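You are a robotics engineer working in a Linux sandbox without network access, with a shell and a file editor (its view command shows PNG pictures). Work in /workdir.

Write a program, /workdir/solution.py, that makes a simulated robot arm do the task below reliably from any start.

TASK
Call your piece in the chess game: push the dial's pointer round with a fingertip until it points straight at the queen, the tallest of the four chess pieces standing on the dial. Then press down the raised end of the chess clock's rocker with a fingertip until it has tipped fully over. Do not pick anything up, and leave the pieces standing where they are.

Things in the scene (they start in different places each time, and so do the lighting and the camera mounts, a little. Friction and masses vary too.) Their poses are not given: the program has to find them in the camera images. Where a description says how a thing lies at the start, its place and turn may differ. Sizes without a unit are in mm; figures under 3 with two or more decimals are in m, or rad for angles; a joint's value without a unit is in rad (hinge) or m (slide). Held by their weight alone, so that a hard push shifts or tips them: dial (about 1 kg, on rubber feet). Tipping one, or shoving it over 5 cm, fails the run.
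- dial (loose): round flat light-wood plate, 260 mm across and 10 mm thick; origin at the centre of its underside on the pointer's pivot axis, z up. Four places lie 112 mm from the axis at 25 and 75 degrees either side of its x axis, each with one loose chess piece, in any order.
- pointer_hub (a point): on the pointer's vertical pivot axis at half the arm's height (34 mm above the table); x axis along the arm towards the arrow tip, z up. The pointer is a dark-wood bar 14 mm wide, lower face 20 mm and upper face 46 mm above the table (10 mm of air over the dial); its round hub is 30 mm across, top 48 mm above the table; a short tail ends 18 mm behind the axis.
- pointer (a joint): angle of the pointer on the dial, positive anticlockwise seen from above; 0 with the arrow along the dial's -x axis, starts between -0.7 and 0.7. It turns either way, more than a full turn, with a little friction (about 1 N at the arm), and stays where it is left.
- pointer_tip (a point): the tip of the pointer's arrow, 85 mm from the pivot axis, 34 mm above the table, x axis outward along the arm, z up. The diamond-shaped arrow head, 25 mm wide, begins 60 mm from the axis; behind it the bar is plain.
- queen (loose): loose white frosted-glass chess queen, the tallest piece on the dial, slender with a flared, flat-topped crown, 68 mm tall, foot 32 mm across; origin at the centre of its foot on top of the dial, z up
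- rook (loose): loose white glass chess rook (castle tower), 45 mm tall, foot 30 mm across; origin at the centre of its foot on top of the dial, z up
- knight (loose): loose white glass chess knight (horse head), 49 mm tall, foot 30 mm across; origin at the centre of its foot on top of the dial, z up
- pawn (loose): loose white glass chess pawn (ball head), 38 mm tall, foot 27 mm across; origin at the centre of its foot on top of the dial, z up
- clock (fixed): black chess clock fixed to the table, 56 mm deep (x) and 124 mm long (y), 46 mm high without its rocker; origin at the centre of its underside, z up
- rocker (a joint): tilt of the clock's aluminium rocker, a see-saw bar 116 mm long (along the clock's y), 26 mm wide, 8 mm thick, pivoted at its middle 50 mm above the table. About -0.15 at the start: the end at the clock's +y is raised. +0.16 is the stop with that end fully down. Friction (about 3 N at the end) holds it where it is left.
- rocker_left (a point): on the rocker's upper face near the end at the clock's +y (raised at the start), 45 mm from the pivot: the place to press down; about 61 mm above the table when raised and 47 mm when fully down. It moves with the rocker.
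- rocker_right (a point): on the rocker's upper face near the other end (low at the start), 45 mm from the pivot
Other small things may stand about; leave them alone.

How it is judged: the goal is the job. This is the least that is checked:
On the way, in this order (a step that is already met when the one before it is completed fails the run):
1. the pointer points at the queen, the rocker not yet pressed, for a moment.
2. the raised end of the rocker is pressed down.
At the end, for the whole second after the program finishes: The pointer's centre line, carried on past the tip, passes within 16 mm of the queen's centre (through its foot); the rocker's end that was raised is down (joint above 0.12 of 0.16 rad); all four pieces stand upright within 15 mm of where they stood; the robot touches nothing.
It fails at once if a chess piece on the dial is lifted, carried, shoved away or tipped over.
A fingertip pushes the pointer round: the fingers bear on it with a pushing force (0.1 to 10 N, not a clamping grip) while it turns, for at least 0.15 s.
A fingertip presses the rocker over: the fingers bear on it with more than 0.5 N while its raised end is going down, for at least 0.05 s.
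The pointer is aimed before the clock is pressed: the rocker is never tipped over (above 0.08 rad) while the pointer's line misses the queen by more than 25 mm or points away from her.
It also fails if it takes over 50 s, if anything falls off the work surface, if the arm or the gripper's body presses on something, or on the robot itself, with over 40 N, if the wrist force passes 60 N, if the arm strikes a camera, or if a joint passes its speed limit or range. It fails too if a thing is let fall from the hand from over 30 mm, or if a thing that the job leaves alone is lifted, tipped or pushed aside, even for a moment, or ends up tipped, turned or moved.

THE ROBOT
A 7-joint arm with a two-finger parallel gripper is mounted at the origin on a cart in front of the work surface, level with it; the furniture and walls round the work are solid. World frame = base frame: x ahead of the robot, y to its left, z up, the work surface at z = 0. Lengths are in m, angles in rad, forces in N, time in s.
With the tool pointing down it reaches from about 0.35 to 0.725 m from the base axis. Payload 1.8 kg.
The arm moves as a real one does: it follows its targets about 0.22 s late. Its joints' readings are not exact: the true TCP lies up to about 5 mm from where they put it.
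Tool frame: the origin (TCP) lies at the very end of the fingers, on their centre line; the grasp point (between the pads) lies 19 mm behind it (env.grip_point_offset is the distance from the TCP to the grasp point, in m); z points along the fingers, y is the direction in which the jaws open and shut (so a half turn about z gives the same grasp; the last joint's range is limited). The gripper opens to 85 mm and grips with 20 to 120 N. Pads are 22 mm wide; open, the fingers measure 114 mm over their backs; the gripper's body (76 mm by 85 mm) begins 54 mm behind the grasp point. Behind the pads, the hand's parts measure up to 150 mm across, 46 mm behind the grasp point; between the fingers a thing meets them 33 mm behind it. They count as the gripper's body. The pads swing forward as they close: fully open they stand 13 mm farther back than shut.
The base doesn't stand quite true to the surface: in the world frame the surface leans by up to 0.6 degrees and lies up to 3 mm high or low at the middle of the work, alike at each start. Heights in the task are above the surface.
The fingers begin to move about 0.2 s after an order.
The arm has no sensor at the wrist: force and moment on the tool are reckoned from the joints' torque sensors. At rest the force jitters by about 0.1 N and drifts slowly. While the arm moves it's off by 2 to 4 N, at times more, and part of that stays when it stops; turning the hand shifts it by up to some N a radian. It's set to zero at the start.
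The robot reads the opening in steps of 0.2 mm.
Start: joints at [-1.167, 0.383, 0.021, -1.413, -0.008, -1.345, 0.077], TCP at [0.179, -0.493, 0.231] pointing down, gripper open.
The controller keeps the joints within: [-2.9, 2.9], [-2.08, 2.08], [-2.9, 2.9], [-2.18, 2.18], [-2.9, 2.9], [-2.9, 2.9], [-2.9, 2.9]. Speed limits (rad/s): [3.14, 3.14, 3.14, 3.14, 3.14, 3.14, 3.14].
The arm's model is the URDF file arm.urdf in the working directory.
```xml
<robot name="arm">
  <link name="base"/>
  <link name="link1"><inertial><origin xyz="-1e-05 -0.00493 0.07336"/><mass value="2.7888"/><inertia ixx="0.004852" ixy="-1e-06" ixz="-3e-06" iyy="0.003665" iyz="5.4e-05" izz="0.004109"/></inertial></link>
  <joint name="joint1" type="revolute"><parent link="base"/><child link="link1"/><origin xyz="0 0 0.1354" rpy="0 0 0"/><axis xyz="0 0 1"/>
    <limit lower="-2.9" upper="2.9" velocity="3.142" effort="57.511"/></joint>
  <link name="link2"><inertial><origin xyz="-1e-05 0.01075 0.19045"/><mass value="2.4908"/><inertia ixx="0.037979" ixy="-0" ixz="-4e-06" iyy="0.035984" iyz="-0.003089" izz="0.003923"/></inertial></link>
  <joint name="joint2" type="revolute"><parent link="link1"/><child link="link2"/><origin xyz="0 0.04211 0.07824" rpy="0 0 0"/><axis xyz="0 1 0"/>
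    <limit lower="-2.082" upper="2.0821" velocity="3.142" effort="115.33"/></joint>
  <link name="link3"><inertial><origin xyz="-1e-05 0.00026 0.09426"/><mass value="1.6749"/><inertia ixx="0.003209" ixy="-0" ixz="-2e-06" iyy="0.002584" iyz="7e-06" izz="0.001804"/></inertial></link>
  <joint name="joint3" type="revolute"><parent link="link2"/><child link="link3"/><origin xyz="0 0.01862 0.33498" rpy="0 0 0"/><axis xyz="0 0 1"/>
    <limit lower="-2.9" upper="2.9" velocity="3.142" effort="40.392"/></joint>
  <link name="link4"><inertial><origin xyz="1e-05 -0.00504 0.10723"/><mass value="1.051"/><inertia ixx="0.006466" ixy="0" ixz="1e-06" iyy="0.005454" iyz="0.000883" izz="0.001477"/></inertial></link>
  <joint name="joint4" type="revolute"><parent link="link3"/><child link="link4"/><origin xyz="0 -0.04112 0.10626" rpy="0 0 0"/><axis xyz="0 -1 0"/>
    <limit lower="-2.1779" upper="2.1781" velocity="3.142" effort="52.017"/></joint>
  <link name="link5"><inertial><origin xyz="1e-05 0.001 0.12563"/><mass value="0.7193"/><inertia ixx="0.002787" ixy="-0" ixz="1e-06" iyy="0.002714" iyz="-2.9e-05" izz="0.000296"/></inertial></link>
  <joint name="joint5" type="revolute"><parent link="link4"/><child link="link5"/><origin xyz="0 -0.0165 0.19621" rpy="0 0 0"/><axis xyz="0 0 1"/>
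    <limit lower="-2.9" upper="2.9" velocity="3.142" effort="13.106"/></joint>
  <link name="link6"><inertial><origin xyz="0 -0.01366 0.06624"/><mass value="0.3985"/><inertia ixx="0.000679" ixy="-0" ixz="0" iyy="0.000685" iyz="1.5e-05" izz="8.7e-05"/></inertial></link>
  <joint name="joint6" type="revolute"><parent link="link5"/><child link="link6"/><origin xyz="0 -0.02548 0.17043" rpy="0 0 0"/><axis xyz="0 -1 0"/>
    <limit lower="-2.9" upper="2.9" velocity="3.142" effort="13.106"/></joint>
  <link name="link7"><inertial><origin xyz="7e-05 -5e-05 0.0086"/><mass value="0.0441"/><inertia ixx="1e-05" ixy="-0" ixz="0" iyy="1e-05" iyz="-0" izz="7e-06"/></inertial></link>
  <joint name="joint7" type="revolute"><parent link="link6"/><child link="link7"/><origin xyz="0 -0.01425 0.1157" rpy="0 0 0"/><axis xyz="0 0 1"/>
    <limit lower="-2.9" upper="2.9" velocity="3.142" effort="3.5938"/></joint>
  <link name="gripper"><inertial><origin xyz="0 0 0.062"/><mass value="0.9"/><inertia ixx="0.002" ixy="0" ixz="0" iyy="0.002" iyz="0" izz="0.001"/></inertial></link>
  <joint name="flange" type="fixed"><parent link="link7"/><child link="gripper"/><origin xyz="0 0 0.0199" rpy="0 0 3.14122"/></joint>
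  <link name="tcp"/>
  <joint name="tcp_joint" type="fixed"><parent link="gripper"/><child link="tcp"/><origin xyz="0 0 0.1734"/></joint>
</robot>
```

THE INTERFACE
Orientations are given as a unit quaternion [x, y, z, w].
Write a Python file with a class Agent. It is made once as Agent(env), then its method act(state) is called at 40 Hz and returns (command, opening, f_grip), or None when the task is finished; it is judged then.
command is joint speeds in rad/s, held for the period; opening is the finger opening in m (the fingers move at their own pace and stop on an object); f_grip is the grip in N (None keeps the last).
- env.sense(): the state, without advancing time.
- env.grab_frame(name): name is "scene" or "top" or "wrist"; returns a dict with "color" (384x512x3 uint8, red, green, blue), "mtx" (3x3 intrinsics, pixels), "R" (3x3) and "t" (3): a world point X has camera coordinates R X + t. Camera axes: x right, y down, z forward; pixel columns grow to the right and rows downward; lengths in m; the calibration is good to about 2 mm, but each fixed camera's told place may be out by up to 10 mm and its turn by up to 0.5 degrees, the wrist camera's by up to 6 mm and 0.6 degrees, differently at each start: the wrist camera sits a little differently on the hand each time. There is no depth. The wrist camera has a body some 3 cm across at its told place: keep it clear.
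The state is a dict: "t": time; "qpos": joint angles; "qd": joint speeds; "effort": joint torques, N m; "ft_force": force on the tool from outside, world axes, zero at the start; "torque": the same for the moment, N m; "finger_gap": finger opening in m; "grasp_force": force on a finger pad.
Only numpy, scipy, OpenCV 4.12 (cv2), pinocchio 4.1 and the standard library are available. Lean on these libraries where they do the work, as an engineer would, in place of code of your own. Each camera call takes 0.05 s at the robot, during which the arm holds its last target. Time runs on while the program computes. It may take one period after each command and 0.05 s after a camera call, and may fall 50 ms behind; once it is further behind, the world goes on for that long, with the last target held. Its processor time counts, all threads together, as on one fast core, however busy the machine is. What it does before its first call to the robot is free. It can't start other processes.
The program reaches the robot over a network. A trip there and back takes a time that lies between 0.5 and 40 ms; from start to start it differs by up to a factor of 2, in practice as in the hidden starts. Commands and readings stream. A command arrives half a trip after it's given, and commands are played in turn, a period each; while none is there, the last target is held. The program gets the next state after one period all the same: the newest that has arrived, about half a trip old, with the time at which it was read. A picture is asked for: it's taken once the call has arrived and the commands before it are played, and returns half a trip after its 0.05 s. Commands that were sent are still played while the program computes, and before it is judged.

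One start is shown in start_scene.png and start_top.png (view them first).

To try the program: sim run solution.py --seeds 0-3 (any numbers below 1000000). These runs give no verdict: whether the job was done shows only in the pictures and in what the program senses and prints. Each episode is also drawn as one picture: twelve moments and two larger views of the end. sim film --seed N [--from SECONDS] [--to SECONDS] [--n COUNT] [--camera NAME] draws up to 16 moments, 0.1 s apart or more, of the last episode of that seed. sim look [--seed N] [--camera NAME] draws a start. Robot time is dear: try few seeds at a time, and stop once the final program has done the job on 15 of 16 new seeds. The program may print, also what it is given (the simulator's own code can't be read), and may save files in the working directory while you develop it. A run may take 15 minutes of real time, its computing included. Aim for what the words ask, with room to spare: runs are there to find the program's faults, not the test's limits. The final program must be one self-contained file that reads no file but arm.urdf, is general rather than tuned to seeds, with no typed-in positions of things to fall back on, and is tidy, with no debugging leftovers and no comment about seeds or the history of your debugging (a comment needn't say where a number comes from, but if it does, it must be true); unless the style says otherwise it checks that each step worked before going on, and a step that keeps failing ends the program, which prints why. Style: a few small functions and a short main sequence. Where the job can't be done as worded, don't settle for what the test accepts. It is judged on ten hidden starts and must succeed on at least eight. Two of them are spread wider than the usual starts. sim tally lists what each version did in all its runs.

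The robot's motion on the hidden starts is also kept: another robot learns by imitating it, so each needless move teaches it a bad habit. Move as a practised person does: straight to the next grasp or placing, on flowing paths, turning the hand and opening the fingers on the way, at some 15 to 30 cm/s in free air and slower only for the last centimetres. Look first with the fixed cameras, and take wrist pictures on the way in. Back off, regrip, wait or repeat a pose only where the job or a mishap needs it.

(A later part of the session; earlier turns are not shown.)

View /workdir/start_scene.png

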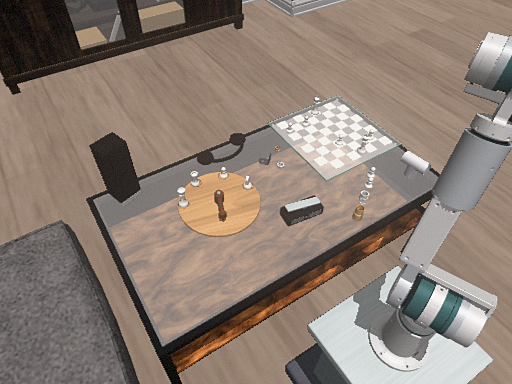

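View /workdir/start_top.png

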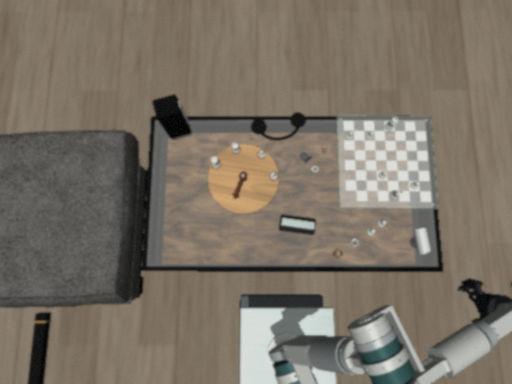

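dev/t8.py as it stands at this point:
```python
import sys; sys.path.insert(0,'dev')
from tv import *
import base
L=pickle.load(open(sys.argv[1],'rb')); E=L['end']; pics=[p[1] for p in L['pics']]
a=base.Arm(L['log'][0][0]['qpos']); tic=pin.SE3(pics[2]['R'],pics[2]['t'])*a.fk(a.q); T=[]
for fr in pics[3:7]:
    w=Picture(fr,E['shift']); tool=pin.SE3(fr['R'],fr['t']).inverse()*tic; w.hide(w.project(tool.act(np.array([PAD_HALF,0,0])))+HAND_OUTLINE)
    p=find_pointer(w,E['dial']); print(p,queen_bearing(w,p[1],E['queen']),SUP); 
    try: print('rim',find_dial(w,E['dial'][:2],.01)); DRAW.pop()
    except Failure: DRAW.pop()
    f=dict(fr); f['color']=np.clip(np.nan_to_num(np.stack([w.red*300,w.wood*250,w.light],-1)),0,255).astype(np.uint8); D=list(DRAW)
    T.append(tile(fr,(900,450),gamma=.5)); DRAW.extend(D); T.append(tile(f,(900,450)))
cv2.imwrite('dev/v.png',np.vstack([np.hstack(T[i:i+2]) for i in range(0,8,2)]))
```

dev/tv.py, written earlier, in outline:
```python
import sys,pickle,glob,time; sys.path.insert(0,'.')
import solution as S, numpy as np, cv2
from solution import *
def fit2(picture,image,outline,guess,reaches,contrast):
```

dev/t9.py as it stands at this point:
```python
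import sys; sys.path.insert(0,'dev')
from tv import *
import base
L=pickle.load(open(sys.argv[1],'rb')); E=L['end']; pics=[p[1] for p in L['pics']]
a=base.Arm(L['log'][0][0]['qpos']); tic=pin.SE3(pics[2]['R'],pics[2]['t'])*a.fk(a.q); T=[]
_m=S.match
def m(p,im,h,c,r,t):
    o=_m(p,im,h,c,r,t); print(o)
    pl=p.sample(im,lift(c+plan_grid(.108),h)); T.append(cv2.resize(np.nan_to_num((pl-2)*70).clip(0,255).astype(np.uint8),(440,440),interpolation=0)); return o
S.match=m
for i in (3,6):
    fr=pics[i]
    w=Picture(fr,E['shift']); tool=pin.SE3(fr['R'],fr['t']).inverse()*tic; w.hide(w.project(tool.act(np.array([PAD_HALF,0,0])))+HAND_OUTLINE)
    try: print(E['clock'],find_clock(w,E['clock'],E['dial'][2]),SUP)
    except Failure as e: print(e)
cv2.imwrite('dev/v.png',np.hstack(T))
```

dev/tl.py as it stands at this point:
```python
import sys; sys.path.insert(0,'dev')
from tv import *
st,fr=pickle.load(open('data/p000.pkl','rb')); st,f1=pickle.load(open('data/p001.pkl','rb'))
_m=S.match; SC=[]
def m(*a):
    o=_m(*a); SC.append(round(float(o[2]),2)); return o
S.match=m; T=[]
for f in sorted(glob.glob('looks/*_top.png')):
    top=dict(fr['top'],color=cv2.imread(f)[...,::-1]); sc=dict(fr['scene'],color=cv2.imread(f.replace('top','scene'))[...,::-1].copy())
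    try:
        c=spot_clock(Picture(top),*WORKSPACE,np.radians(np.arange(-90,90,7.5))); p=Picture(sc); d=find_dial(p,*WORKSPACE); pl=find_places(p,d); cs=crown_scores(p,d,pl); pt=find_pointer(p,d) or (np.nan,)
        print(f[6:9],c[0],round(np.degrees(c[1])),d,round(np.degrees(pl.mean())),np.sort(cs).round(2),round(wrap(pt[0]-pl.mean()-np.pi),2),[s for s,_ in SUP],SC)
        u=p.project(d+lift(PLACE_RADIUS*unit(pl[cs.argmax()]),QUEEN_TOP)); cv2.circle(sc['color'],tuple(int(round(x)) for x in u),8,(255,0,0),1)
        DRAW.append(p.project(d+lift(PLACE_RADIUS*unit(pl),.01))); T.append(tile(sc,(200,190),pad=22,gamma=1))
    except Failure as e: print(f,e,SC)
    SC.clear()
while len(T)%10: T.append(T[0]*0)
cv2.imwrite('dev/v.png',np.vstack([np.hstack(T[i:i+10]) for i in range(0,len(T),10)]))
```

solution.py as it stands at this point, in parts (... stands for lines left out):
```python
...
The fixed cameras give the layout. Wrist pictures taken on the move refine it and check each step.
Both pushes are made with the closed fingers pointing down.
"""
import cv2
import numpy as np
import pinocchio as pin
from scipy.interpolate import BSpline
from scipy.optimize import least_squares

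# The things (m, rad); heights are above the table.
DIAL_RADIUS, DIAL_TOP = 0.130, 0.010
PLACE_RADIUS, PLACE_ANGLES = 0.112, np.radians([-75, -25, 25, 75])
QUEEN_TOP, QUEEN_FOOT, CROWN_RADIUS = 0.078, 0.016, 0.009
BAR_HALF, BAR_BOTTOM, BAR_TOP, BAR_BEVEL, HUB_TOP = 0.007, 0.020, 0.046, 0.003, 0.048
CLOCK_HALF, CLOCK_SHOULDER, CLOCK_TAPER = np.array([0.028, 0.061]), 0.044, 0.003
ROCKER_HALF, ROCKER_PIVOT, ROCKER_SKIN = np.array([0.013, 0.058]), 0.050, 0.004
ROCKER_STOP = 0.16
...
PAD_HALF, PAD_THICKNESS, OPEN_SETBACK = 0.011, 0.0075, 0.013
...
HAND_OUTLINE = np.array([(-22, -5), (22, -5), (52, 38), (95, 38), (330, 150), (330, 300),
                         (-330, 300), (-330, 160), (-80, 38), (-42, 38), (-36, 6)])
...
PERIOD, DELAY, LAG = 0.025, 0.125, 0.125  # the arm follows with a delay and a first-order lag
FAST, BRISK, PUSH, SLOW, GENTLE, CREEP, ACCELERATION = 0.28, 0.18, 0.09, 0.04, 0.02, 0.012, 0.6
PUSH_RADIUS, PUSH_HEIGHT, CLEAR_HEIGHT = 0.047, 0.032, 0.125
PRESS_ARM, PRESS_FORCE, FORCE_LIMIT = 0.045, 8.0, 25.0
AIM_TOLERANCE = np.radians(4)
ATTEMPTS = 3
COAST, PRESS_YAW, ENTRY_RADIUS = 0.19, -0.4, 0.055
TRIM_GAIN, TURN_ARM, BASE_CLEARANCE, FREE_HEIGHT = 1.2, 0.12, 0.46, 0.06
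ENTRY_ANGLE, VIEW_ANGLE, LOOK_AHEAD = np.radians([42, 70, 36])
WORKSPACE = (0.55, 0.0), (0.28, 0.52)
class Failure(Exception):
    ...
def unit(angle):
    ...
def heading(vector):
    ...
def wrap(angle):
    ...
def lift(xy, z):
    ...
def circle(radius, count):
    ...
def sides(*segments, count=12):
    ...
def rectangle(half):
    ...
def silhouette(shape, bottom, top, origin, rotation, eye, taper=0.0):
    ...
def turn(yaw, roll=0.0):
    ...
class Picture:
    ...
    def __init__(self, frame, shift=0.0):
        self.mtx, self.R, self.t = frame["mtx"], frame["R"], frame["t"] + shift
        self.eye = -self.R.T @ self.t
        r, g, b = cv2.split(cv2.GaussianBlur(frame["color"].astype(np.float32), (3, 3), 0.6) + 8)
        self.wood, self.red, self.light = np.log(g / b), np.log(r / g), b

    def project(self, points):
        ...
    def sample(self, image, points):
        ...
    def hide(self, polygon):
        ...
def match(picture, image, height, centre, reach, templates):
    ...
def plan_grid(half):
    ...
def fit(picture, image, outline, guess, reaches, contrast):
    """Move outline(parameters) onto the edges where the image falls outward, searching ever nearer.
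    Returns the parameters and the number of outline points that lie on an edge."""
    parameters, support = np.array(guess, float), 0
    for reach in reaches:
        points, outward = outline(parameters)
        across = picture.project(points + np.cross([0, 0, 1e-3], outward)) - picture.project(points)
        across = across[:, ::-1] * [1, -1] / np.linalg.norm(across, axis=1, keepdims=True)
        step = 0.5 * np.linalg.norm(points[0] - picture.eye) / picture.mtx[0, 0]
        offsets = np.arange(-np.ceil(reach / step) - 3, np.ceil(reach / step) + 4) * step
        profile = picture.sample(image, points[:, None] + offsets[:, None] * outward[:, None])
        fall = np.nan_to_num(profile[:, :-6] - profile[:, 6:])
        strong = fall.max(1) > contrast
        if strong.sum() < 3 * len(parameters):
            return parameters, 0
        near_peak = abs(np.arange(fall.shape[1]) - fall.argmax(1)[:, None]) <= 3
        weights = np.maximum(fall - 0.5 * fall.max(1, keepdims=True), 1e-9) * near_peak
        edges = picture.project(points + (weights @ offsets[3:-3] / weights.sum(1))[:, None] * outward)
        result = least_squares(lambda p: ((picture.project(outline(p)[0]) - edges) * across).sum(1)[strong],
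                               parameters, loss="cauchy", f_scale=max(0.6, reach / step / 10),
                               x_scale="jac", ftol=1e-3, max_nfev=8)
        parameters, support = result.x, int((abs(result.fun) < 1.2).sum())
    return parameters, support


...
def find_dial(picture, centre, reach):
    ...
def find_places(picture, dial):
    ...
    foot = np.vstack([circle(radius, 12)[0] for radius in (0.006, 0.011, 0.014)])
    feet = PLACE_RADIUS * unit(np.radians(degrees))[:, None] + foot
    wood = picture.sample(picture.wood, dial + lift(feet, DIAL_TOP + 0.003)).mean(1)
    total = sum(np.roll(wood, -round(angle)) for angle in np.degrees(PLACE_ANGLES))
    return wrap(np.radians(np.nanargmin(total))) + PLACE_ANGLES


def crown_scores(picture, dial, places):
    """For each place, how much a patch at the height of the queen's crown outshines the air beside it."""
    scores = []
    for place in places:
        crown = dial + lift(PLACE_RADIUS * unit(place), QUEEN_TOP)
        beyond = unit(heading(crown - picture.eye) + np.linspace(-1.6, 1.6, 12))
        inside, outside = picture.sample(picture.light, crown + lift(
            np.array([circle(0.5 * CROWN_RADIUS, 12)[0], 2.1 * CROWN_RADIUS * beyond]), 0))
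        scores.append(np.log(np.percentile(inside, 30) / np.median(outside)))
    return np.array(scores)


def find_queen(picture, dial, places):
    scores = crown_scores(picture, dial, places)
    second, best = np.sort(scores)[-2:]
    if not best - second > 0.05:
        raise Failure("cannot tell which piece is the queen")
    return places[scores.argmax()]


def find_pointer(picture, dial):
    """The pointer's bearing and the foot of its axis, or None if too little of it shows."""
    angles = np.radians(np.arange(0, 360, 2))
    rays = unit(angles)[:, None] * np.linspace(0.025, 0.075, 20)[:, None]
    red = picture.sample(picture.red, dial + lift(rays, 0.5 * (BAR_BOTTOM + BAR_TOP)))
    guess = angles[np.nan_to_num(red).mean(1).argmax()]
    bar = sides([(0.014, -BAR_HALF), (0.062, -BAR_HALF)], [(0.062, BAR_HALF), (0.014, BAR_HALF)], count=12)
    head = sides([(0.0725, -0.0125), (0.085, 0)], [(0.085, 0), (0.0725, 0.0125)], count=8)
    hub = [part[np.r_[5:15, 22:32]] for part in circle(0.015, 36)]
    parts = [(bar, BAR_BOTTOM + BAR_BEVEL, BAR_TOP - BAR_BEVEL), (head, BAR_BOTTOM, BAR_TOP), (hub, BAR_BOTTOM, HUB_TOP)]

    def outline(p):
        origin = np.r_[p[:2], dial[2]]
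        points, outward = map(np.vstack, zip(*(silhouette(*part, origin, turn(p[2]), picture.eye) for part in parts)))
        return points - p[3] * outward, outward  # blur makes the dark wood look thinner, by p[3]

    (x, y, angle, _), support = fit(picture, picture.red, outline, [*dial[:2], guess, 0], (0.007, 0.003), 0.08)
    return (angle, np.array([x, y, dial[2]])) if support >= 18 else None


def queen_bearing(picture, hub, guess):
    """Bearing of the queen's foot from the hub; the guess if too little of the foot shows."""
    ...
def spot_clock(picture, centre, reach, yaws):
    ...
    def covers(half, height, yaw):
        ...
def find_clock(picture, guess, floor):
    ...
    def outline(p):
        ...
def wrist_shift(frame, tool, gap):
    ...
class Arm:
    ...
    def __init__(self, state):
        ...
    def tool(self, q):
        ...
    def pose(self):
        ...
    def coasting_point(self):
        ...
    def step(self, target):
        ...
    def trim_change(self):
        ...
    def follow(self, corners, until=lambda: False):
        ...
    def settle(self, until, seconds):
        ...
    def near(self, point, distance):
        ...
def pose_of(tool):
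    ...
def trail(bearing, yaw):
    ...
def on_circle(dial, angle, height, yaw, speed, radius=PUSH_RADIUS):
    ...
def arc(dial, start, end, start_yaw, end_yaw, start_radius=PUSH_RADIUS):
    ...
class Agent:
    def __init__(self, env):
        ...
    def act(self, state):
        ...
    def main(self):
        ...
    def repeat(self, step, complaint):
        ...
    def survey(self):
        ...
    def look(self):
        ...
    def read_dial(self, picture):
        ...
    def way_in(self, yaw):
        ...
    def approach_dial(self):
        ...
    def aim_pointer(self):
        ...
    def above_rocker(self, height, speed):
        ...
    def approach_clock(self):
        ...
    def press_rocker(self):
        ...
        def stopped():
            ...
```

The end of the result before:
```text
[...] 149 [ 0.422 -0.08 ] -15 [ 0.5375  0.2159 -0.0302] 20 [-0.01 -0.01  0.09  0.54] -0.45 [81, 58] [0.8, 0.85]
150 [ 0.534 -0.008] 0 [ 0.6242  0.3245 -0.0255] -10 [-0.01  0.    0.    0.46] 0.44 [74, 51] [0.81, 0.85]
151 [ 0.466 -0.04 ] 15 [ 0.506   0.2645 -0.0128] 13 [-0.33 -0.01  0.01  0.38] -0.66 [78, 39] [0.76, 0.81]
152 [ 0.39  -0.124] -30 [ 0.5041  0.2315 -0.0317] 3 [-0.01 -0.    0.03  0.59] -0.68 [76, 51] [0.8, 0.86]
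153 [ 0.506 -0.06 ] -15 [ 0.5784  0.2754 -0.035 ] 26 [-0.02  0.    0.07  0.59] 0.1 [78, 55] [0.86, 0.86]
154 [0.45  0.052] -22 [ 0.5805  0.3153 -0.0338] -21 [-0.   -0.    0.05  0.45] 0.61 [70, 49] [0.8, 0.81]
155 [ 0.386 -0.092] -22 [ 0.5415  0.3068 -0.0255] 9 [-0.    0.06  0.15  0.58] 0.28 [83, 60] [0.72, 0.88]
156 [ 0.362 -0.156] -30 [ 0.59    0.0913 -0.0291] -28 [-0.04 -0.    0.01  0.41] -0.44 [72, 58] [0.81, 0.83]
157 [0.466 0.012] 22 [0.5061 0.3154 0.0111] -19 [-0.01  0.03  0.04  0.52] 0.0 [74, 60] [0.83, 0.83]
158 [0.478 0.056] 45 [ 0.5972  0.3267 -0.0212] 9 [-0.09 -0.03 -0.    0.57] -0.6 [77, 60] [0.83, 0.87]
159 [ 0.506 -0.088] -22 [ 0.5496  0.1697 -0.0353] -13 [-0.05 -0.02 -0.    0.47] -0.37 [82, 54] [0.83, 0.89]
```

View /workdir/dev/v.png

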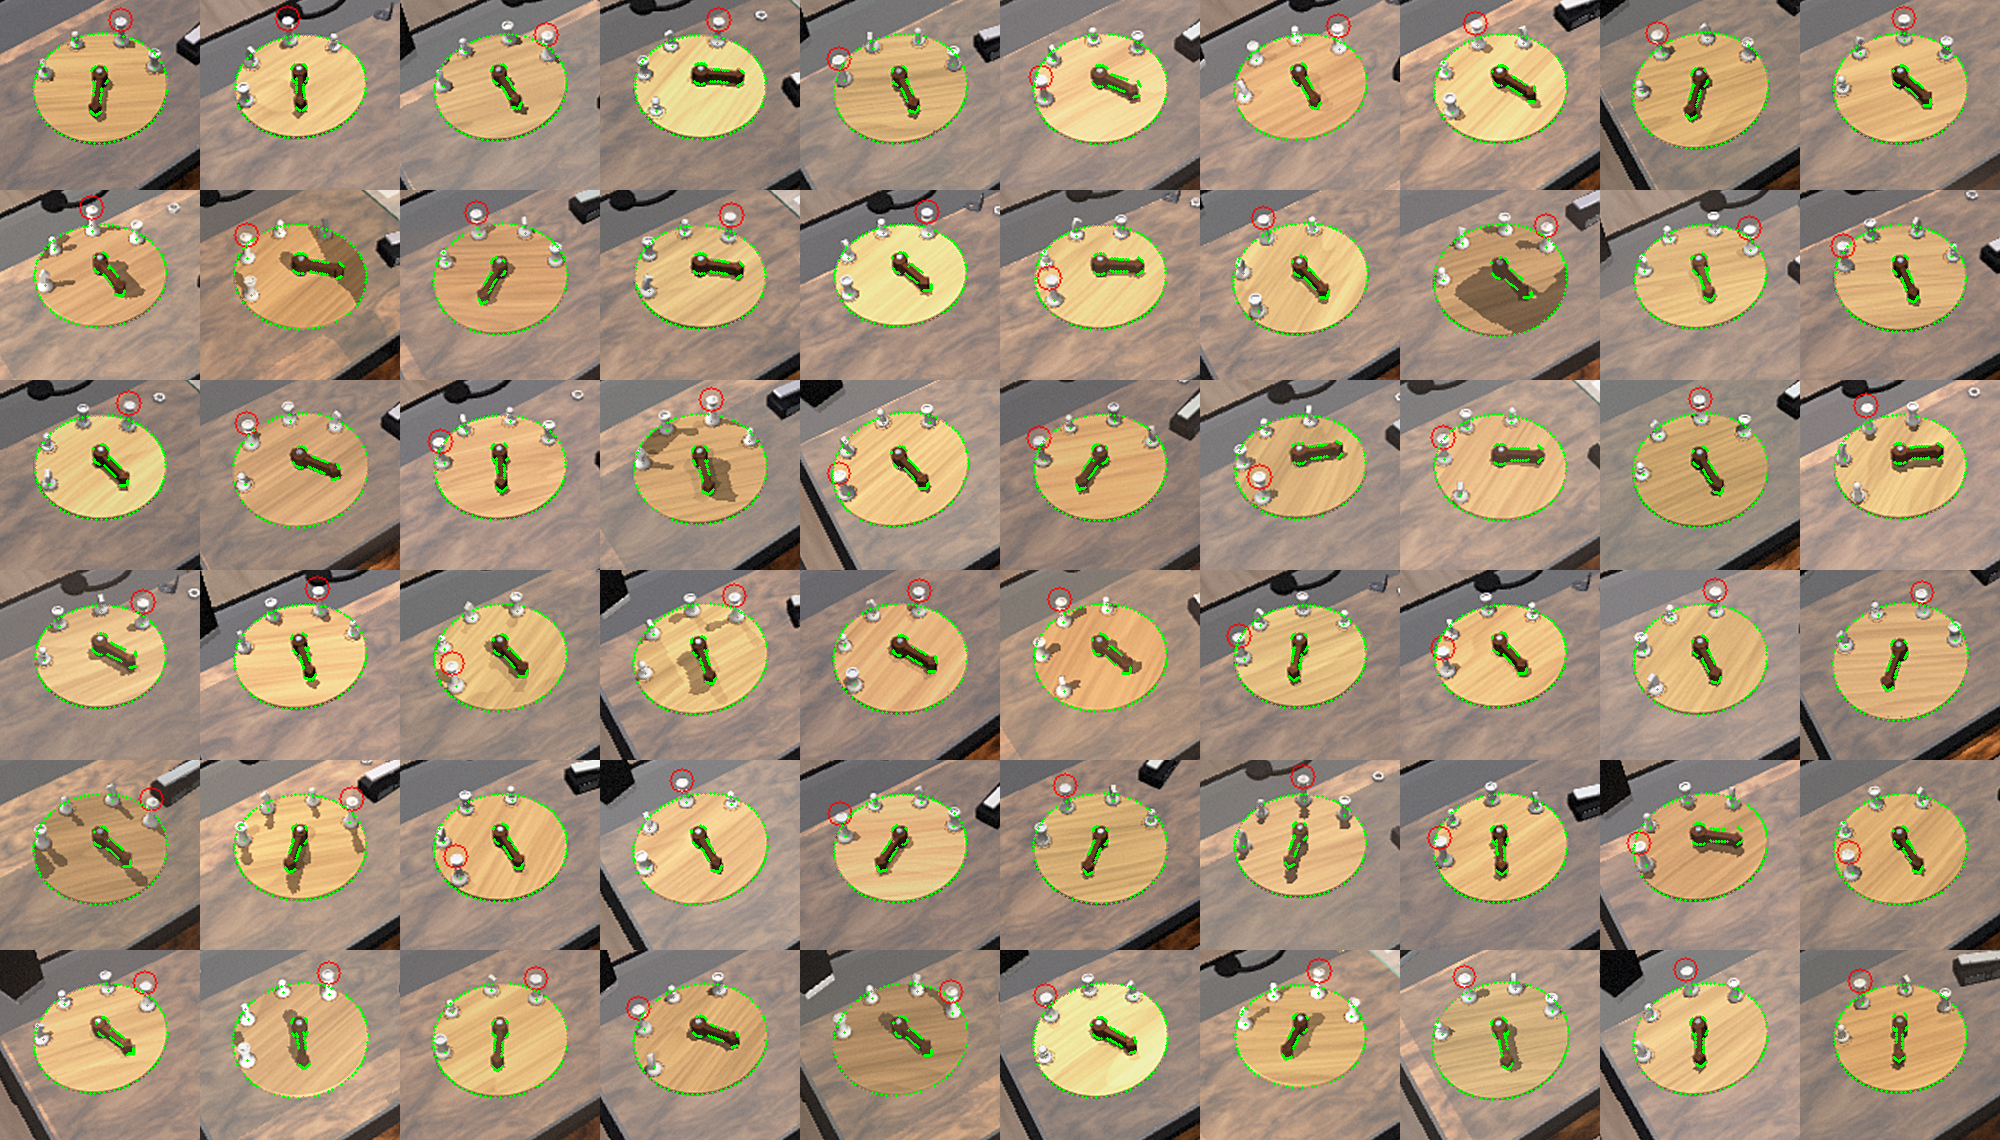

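```bash
cd /workdir; python - <<'E'
s=open('solution.py').read()
s=s.replace("self.wood, self.red, self.light = np.log(g / b), np.log(r / g), b","self.wood, self.red, self.light = np.log(g / b), np.log(r / g) + 0.15 * np.log(255 / g), b")
s=s.replace("(0.007, 0.003), 0.08)","(0.007, 0.003), 0.14)")
open('solution.py','w').write(s)
E
python dev/tl.py | awk '{print $1, $(NF-4),$(NF-3),$(NF-2)}' | tr '\n' ';'; python dev/t8.py data/r006.pkl
mkdir -p looks2; time (for s in $(seq 200 359); do p=$(sim look --seed $s --camera scene | awk '{print $2}'); mv $p looks2/${s}_scene.png; done)
cat > dev/tq.py <<'E'
import sys; sys.path.insert(0,'dev')
from tv import *
st,fr=pickle.load(open('data/p000.pkl','rb')); R=[]
for f in sorted(glob.glob('looks*/*_scene.png')):
    sc=dict(fr['scene'],color=cv2.imread(f)[...,::-1].copy())
    p=Picture(sc); d=find_dial(p,*WORKSPACE); pl=find_places(p,d); cs=crown_scores(p,d,pl); pt=find_pointer(p,d); s=np.sort(cs); sup=[x for x,_ in SUP]
    for a in pl:
        u=p.project(d+lift(PLACE_RADIUS*unit(a),QUEEN_TOP)); cv2.circle(sc['color'],tuple(int(round(x)) for x in u),8,(255,0,0) if a==pl[cs.argmax()] else (0,0,255),1)
    DRAW.append(p.project(d+lift(PLACE_RADIUS*unit(pl),.01))); D=DRAW[0]; DRAW[:]=[D[::15],DRAW[-1]]
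    R.append((s[-1]-s[-2],f,cs.round(2),sup,tile(sc,(400,380),pad=26,gamma=1)))
R.sort(key=lambda r:r[0])
for r in R[:10]: print(r[:4])
print('min supports',np.sort([r[3] for r in R],0)[:5].T)
cv2.imwrite('dev/v.png',np.vstack([np.hstack([r[4] for r in R[i:i+5]]) for i in (0,5)]))
E
python dev/tq.py
```

View /workdir/dev/v.png

```text
100 -0.13 [74, 60];101 -0.62 [79, 60];102 0.16 [75, 60];103 0.46 [79, 60];104 0.26 [73, 60];105 0.54 [77, 37];106 -0.11 [78, 60];107 0.02 [81, 60];108 -0.53 [80, 60];109 0.36 [81, 60];110 -0.06 [76, 59];111 0.5 [79, 54];112 -0.39 [74, 45];113 0.65 [78, 56];114 -0.1 [81, 60];115 0.64 [81, 37];116 -0.44 [80, 60];117 0.3 [77, 40];118 0.07 [78, 60];119 0.2 [75, 60];120 -0.14 [80, 60];121 0.36 [80, 56];122 -0.21 [75, 60];123 -0.02 [73, 60];124 -0.16 [76, 60];125 -0.75 [75, 31];126 0.58 [78, 51];127 0.54 [77, 28];128 0.04 [79, 60];129 0.55 [77, 59];130 0.45 [81, 33];131 0.19 [76, 60];132 -0.4 [78, 55];133 -0.32 [79, 60];134 -0.03 [82, 60];135 -0.37 [76, 47];136 -0.49 [76, 56];137 -0.07 [78, 60];138 -0.7 [79, 51];139 -0.28 [75, 59];140 0.49 [70, 44];141 -0.45 [74, 60];142 -0.62 [81, 59];143 -0.27 [76, 60];144 -0.54 [75, 59];145 -0.51 [75, 60];146 -0.61 [72, 36];147 -0.55 [79, 58];148 0.57 [74, 49];149 -0.44 [81, 60];150 0.47 [74, 60];151 -0.67 [78, 49];152 -0.67 [76, 60];153 0.11 [78, 56];154 0.75 [70, 39];155 0.28 [83, 60];156 -0.44 [72, 59];157 0.01 [74, 60];158 -0.6 [77, 60];159 -0.35 [82, 59];(np.float64(3.202359798020397), array([ 0.5437,  0.1848, -0.0026])) -0.03049299010764267 [(59, 11), (31, 3)]
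rim [ 0.5445  0.1836 -0.0026]
(np.float32(0.03826323), 'looks2/220_scene.png', array([ 0.41, -1.22, -0.03,  0.44], dtype=float32), [78, 57])
(np.float32(0.053559624), 'looks2/311_scene.png', array([-0.03,  0.08, -0.07,  0.13], dtype=float32), [78, 50])
(np.float32(0.13854092), 'looks2/260_scene.png', array([ 0.57,  0.01,  0.71, -0.01], dtype=float32), [77, 60])
(np.float32(0.15566786), 'looks2/335_scene.png', array([-0.  , -0.02,  0.14,  0.3 ], dtype=float32), [70, 57])
(np.float32(0.17430124), 'looks2/219_scene.png', array([-0.07,  0.18, -0.04,  0.36], dtype=float32), [79, 57])
(np.float32(0.18914661), 'looks2/248_scene.png', array([ 0.12, -0.01, -0.01,  0.31], dtype=float32), [82, 60])
(np.float32(0.20746529), 'looks2/240_scene.png', array([ 0.55,  0.35, -0.03, -0.01], dtype=float32), [76, 58])
(np.float32(0.21110547), 'looks2/297_scene.png', array([0.59, 0.8 , 0.05, 0.01], dtype=float32), [79, 60])
(np.float32(0.21554291), 'looks2/302_scene.png', array([-0.01, -0.02, -0.01,  0.21], dtype=float32), [81, 49])
(np.float32(0.23365486), 'looks2/284_scene.png', array([ 0.33,  0.74, -0.  ,  0.5 ], dtype=float32), [80, 60])
min supports [[68 70 70 70 72]
 [ 0 19 19 25 27]]
Traceback (most recent call last):
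  File "/workdir/dev/t8.py", line 8, in <module>
    p=find_pointer(w,E['dial']); print(p,queen_bearing(w,p[1],E['queen']),SUP);
                                                         ~^^^
TypeError: 'NoneType' object is not subscriptable

real	6m1.965s
user	0m4.240s
sys	0m1.279s
```

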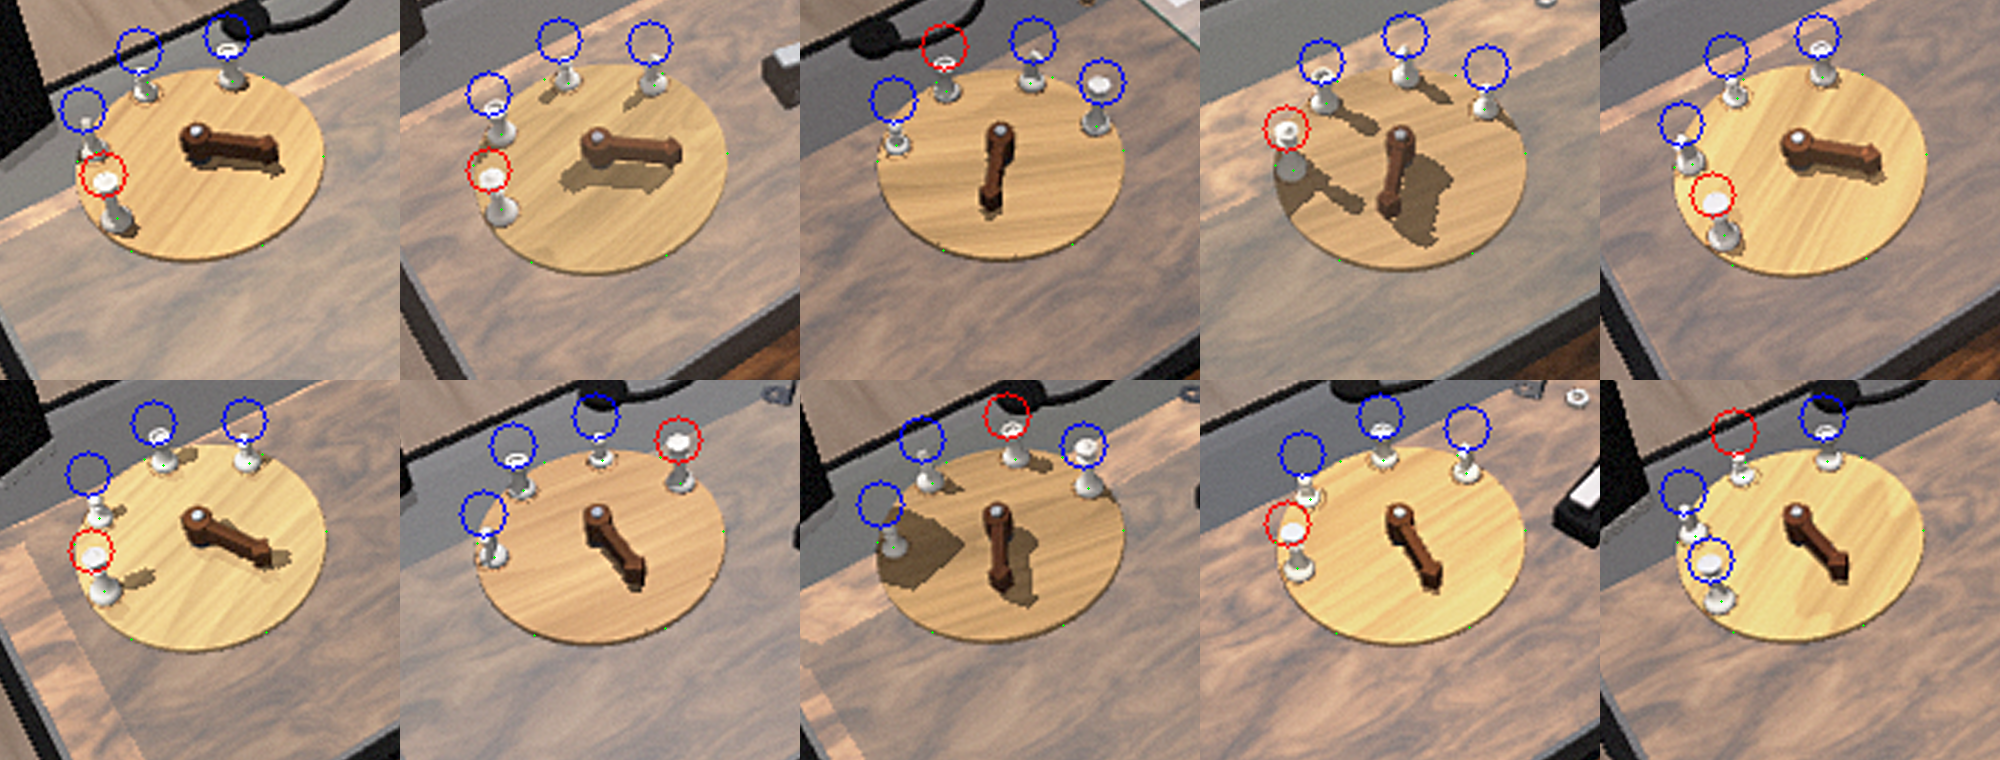

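```bash
cd /workdir; python - <<'E'
s=open('solution.py').read()
a=s.index('def crown_scores'); b=s.index('def find_queen')
s=s[:a]+'''def crown_scores(picture, dial, places):
    """For each place, how much more clearly the white ends at the queen's height than at a lower one."""
    white = np.log(np.maximum(picture.light, np.median(picture.light[::4, ::4]))) - picture.wood
    heights, scores = np.arange(0.03, 0.125, 0.002), []
    for place in places:
        foot = dial[:2] + PLACE_RADIUS * unit(place)
        width = foot + np.outer([-0.003, 0, 0.003], unit(heading(foot - picture.eye[:2]) + np.pi / 2))
        profile = picture.sample(white, np.array([lift(width, dial[2] + height) for height in heights])).mean(1)
        below, above = np.minimum(profile[:-10], profile[2:-8]), np.maximum(profile[7:-3], profile[10:])
        ends, tall = heights[4:-6], heights[4:-6] > QUEEN_TOP + 0.002
        fall = below - above
        scores.append(fall[tall & (ends < QUEEN_TOP + 0.024)].max() - 0.5 * fall[ends < QUEEN_TOP - 0.006].max())
    return np.array(scores)


'''+s[b:]
open('solution.py','w').write(s)
E
python dev/tq.py;  sed -i 's/p=find_pointer(w,E\[.dial.\]); print/p=find_pointer(w,E["dial"]) or (0,E["dial"]); print/' dev/t8.py; cp dev/v.png dev/w.png; python dev/t8.py data/r006.pkl
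```

View /workdir/dev/w.png

View /workdir/dev/v.png

```text
(np.float32(0.52298474), 'looks2/286_scene.png', array([-0.18,  0.5 , -0.12, -0.03], dtype=float32), [72, 60])
(np.float32(0.5269561), 'looks/111_scene.png', array([-0.  , -0.29,  0.52, -0.47], dtype=float32), [79, 54])
(np.float32(0.54558015), 'looks/146_scene.png', array([-0.17,  0.5 , -0.04, -0.11], dtype=float32), [72, 36])
(np.float32(0.54795074), 'looks2/279_scene.png', array([ 0.44, -0.21, -0.1 , -0.32], dtype=float32), [75, 38])
(np.float32(0.55624056), 'looks2/281_scene.png', array([ 0.4 , -0.16, -0.21, -0.35], dtype=float32), [76, 56])
(np.float32(0.58872175), 'looks/139_scene.png', array([-0.02,  0.57, -0.28, -0.18], dtype=float32), [75, 59])
(np.float32(0.594579), 'looks2/322_scene.png', array([ 0.6 , -0.26, -0.18,  0.  ], dtype=float32), [75, 60])
(np.float32(0.5999186), 'looks2/296_scene.png', array([ 0.43, -0.29, -0.17, -0.27], dtype=float32), [73, 60])
(np.float32(0.6105788), 'looks2/356_scene.png', array([ 0.65, -0.26,  0.04, -0.19], dtype=float32), [73, 60])
(np.float32(0.62412333), 'looks2/217_scene.png', array([ 0.56, -0.24, -0.07, -0.4 ], dtype=float32), [80, 60])
min supports [[68 70 70 70 72]
 [ 0 19 19 25 27]]
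(np.float64(3.202359798020397), array([ 0.5437,  0.1848, -0.0026])) -0.03049299010764267 [(59, 10), (31, 3)]
rim [ 0.5445  0.1836 -0.0026]
(0, array([ 0.5445,  0.1836, -0.0026])) -0.05502774164385599 [(12, 5), (25, 3)]
(np.float64(-0.006631037750797571), array([ 0.5433,  0.1826, -0.0026])) -0.03769527502700981 [(43, 10), (27, 3)]
rim [0.5433 0.1812 0.    ]
(0, array([ 0.5445,  0.1836, -0.0026])) -0.0313837588050751 [(7, 6), (34, 3)]
rim [ 0.5441  0.1826 -0.0027]
```

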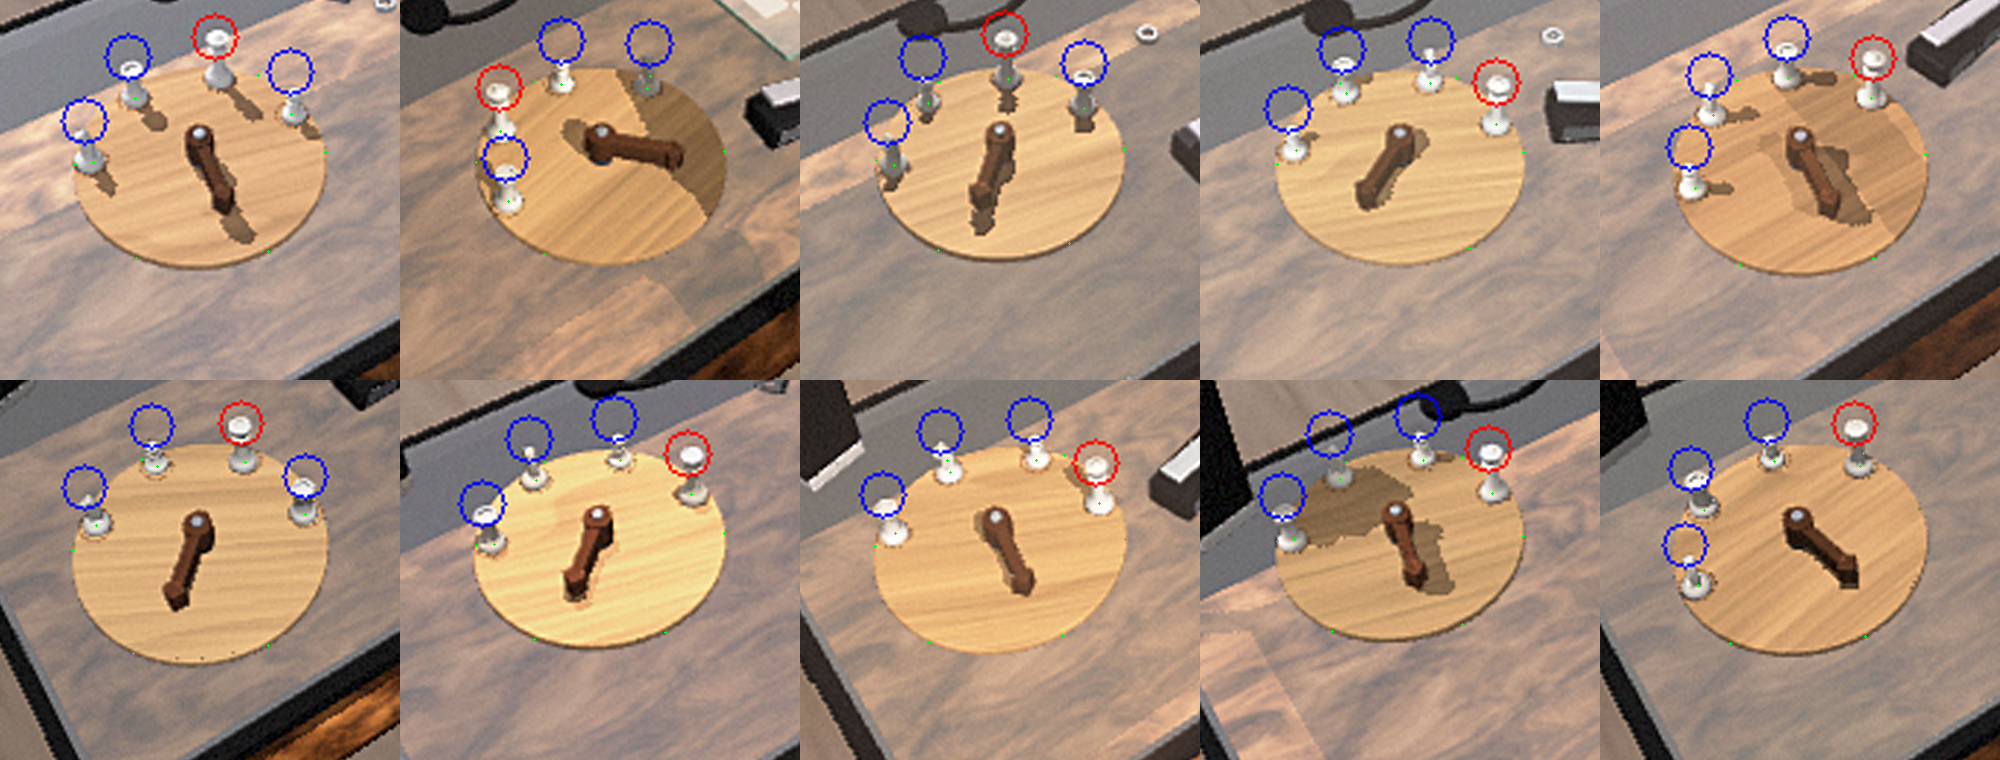

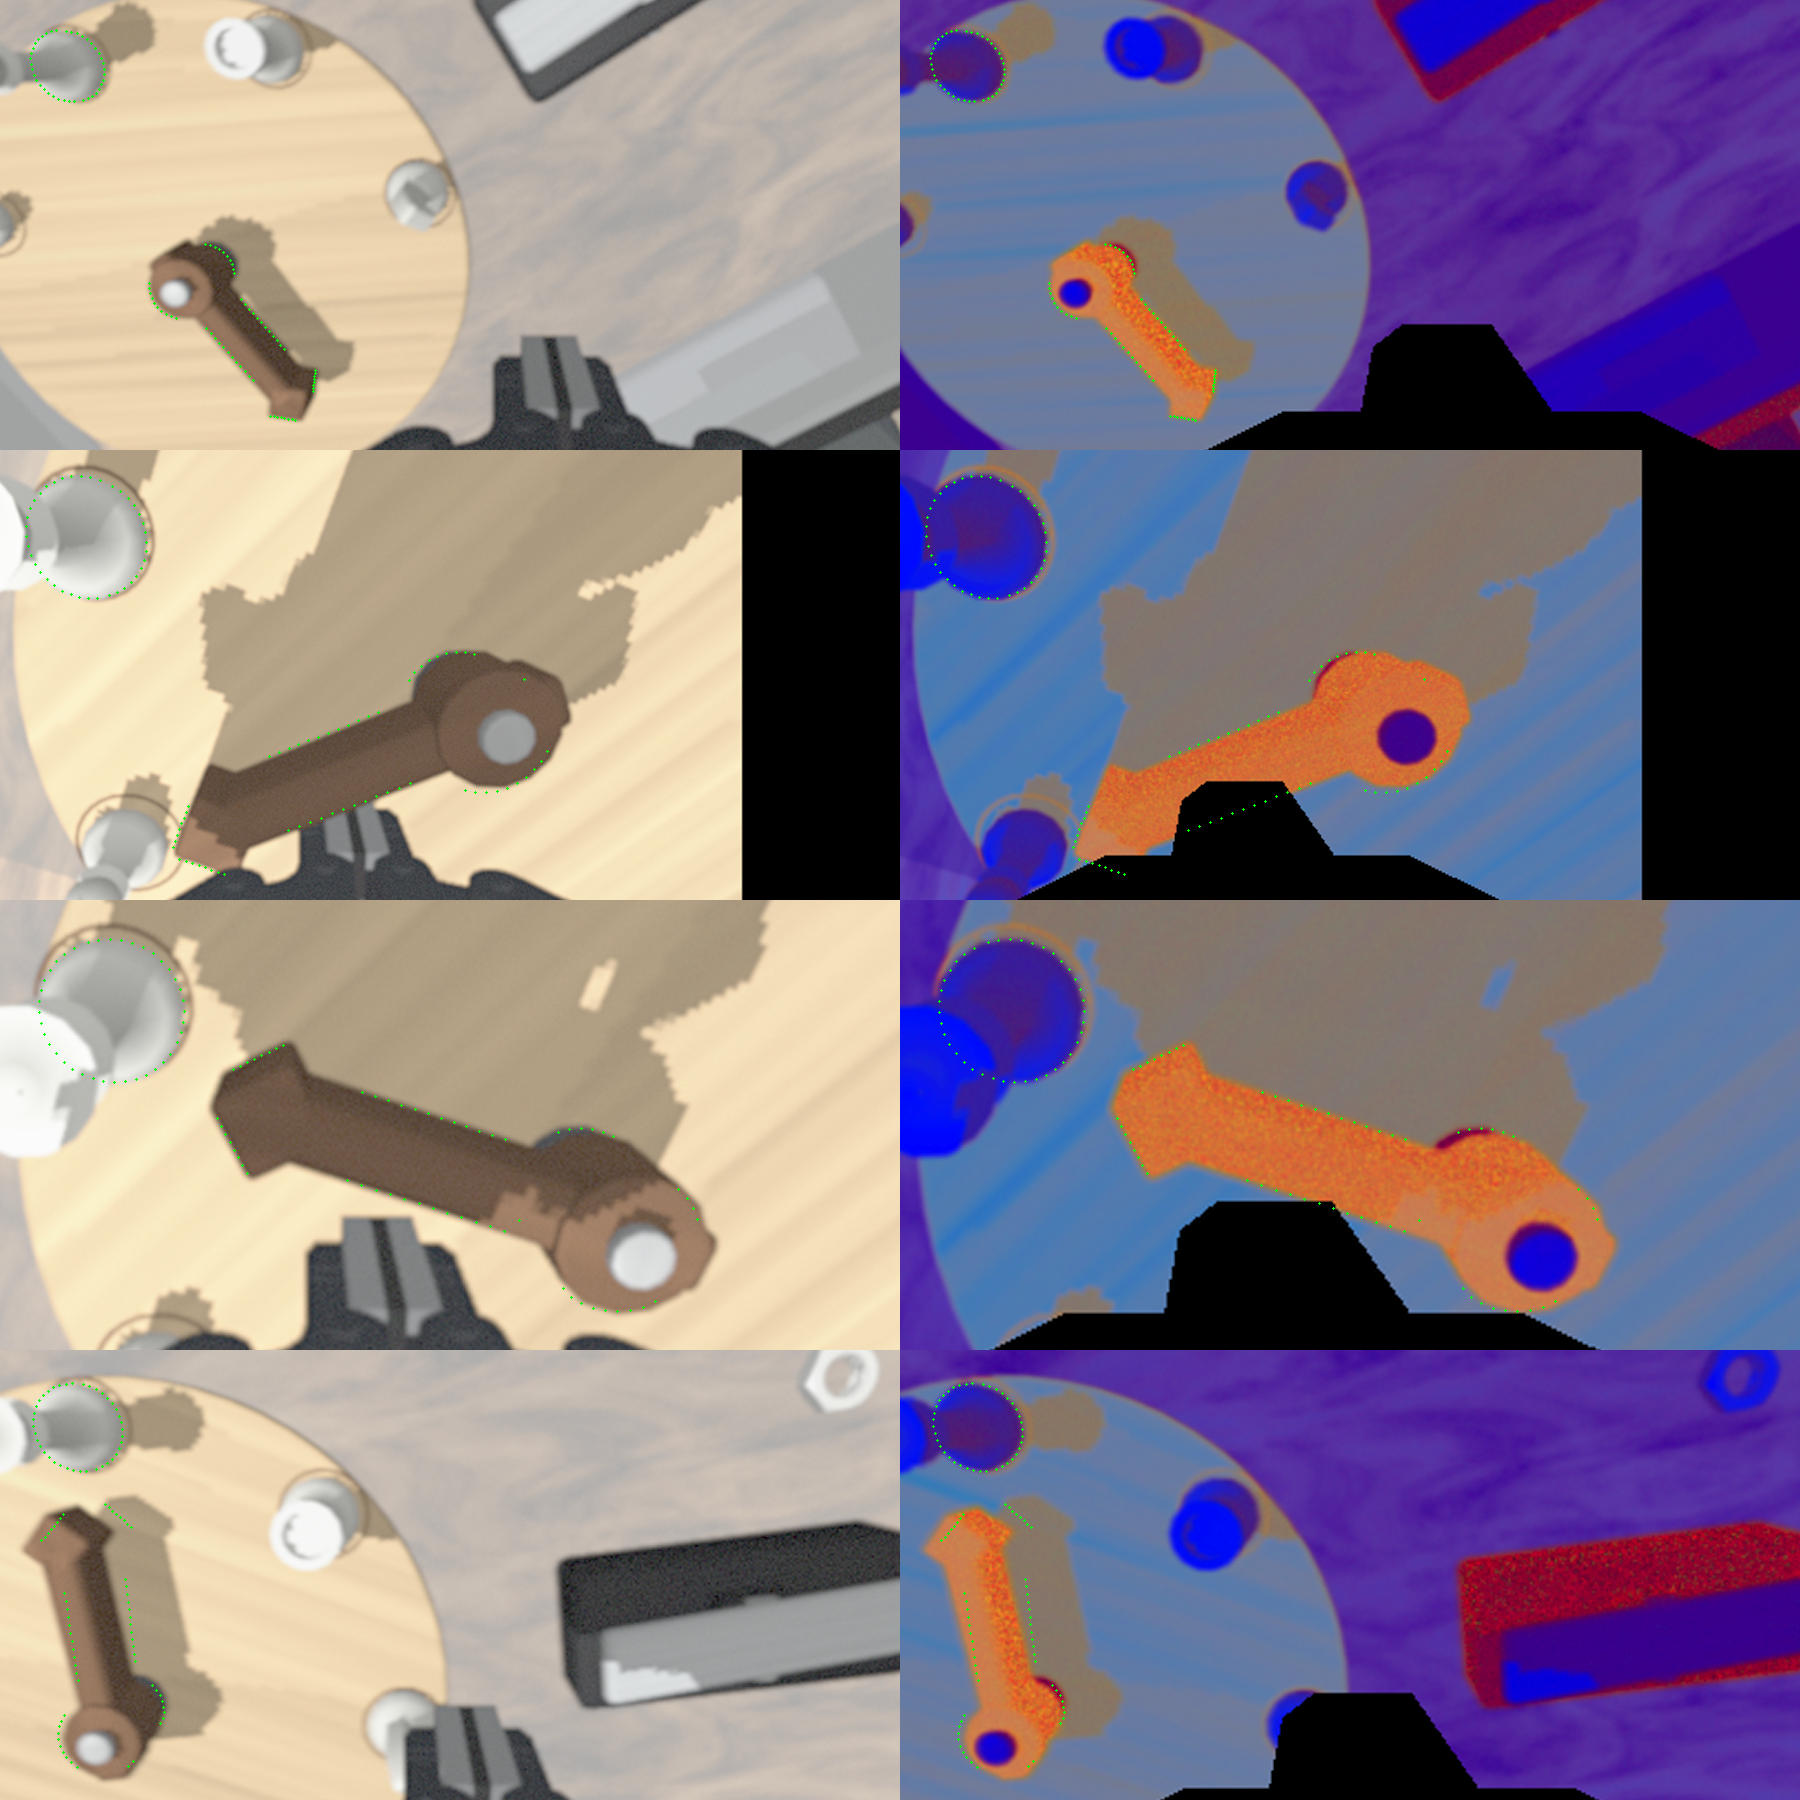

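```bash
cd /workdir; python - <<'E'
s=open('solution.py').read()
s=s.replace('''parameters, loss="cauchy", f_scale=max(0.6, reach / step / 10),
                               x_scale="jac", ftol=1e-3, max_nfev=8)''','''parameters, loss="cauchy" if reach == reaches[-1] else "soft_l1", f_scale=0.8,
                               x_scale="jac", ftol=1e-3, max_nfev=10)''')
s=s.replace("guess = angles[np.nan_to_num(red).mean(1).argmax()]","""redness = np.nan_to_num(red - np.nanmedian(red)).mean(1)
    guess = angles[gaussian_filter1d(redness, 4, mode="wrap").argmax()]""")
s=s.replace("from scipy.optimize","from scipy.ndimage import gaussian_filter1d\nfrom scipy.optimize")
s=s.replace("(0.007, 0.003), 0.14)","(0.009, 0.004, 0.002), 0.14)")
open('solution.py','w').write(s)
E
python dev/t8.py data/r006.pkl;python dev/t8.py data/r005.pkl; python dev/t9.py data/r006.pkl; python dev/tq.py | tail -2
```

```text
(np.float64(3.2045244941965936), array([ 0.5437,  0.1848, -0.0026])) -0.030696477915492737 [(59, 11), (31, 3)]
rim [ 0.5445  0.1836 -0.0026]
(np.float64(0.7500139599277255), array([ 0.5435,  0.1835, -0.0026])) -0.05420180272784009 [(31, 14), (24, 4)]
(np.float64(6.280579032849556), array([ 0.5434,  0.1823, -0.0026])) -0.03587761347482571 [(45, 12), (27, 3)]
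rim [0.5433 0.1811 0.    ]
(np.float64(6.282314633364797), array([ 0.5436,  0.1835, -0.0026])) -0.030007723881088688 [(53, 11), (34, 3)]
rim [ 0.5441  0.1826 -0.0027]
(np.float64(3.204452303028793), array([ 0.5438,  0.1848, -0.0026])) -0.030736542894692097 [(59, 12), (31, 3)]
rim [ 0.5445  0.1836 -0.0026]
(np.float64(0.6156256821997895), array([ 0.5436,  0.1831, -0.0026])) -0.05135668186354061 [(39, 13), (24, 4)]
(np.float64(6.1795732966275265), array([ 0.5434,  0.1826, -0.0026])) -0.035596075499609324 [(43, 12), (27, 3)]
rim [ 0.5433  0.1814 -0.0001]
(np.float64(6.188072285845615), array([ 0.5437,  0.1833, -0.0026])) -0.028377964841008872 [(57, 10), (34, 3)]
rim [ 0.5441  0.1826 -0.0027]
(array([ 0.558, -0.056]), np.int64(0), np.float32(0.902479))
(array([ 0.562, -0.056]), np.float64(0.0)) (array([ 0.5565, -0.0562, -0.0026]), np.float64(0.010843448557637412), np.float64(-0.1140991176870063)) [(53, 13)]
(array([ 0.558, -0.06 ]), np.int64(0), np.float32(0.719075))
(array([ 0.562, -0.056]), np.float64(0.0)) (array([ 0.555 , -0.0576, -0.0026]), np.float64(-0.009938749322299583), np.float64(-0.17171750851793133)) [(53, 13), (44, 11)]
min supports [[68 69 70 70 71]
 [ 0 23 32 33 33]]
```

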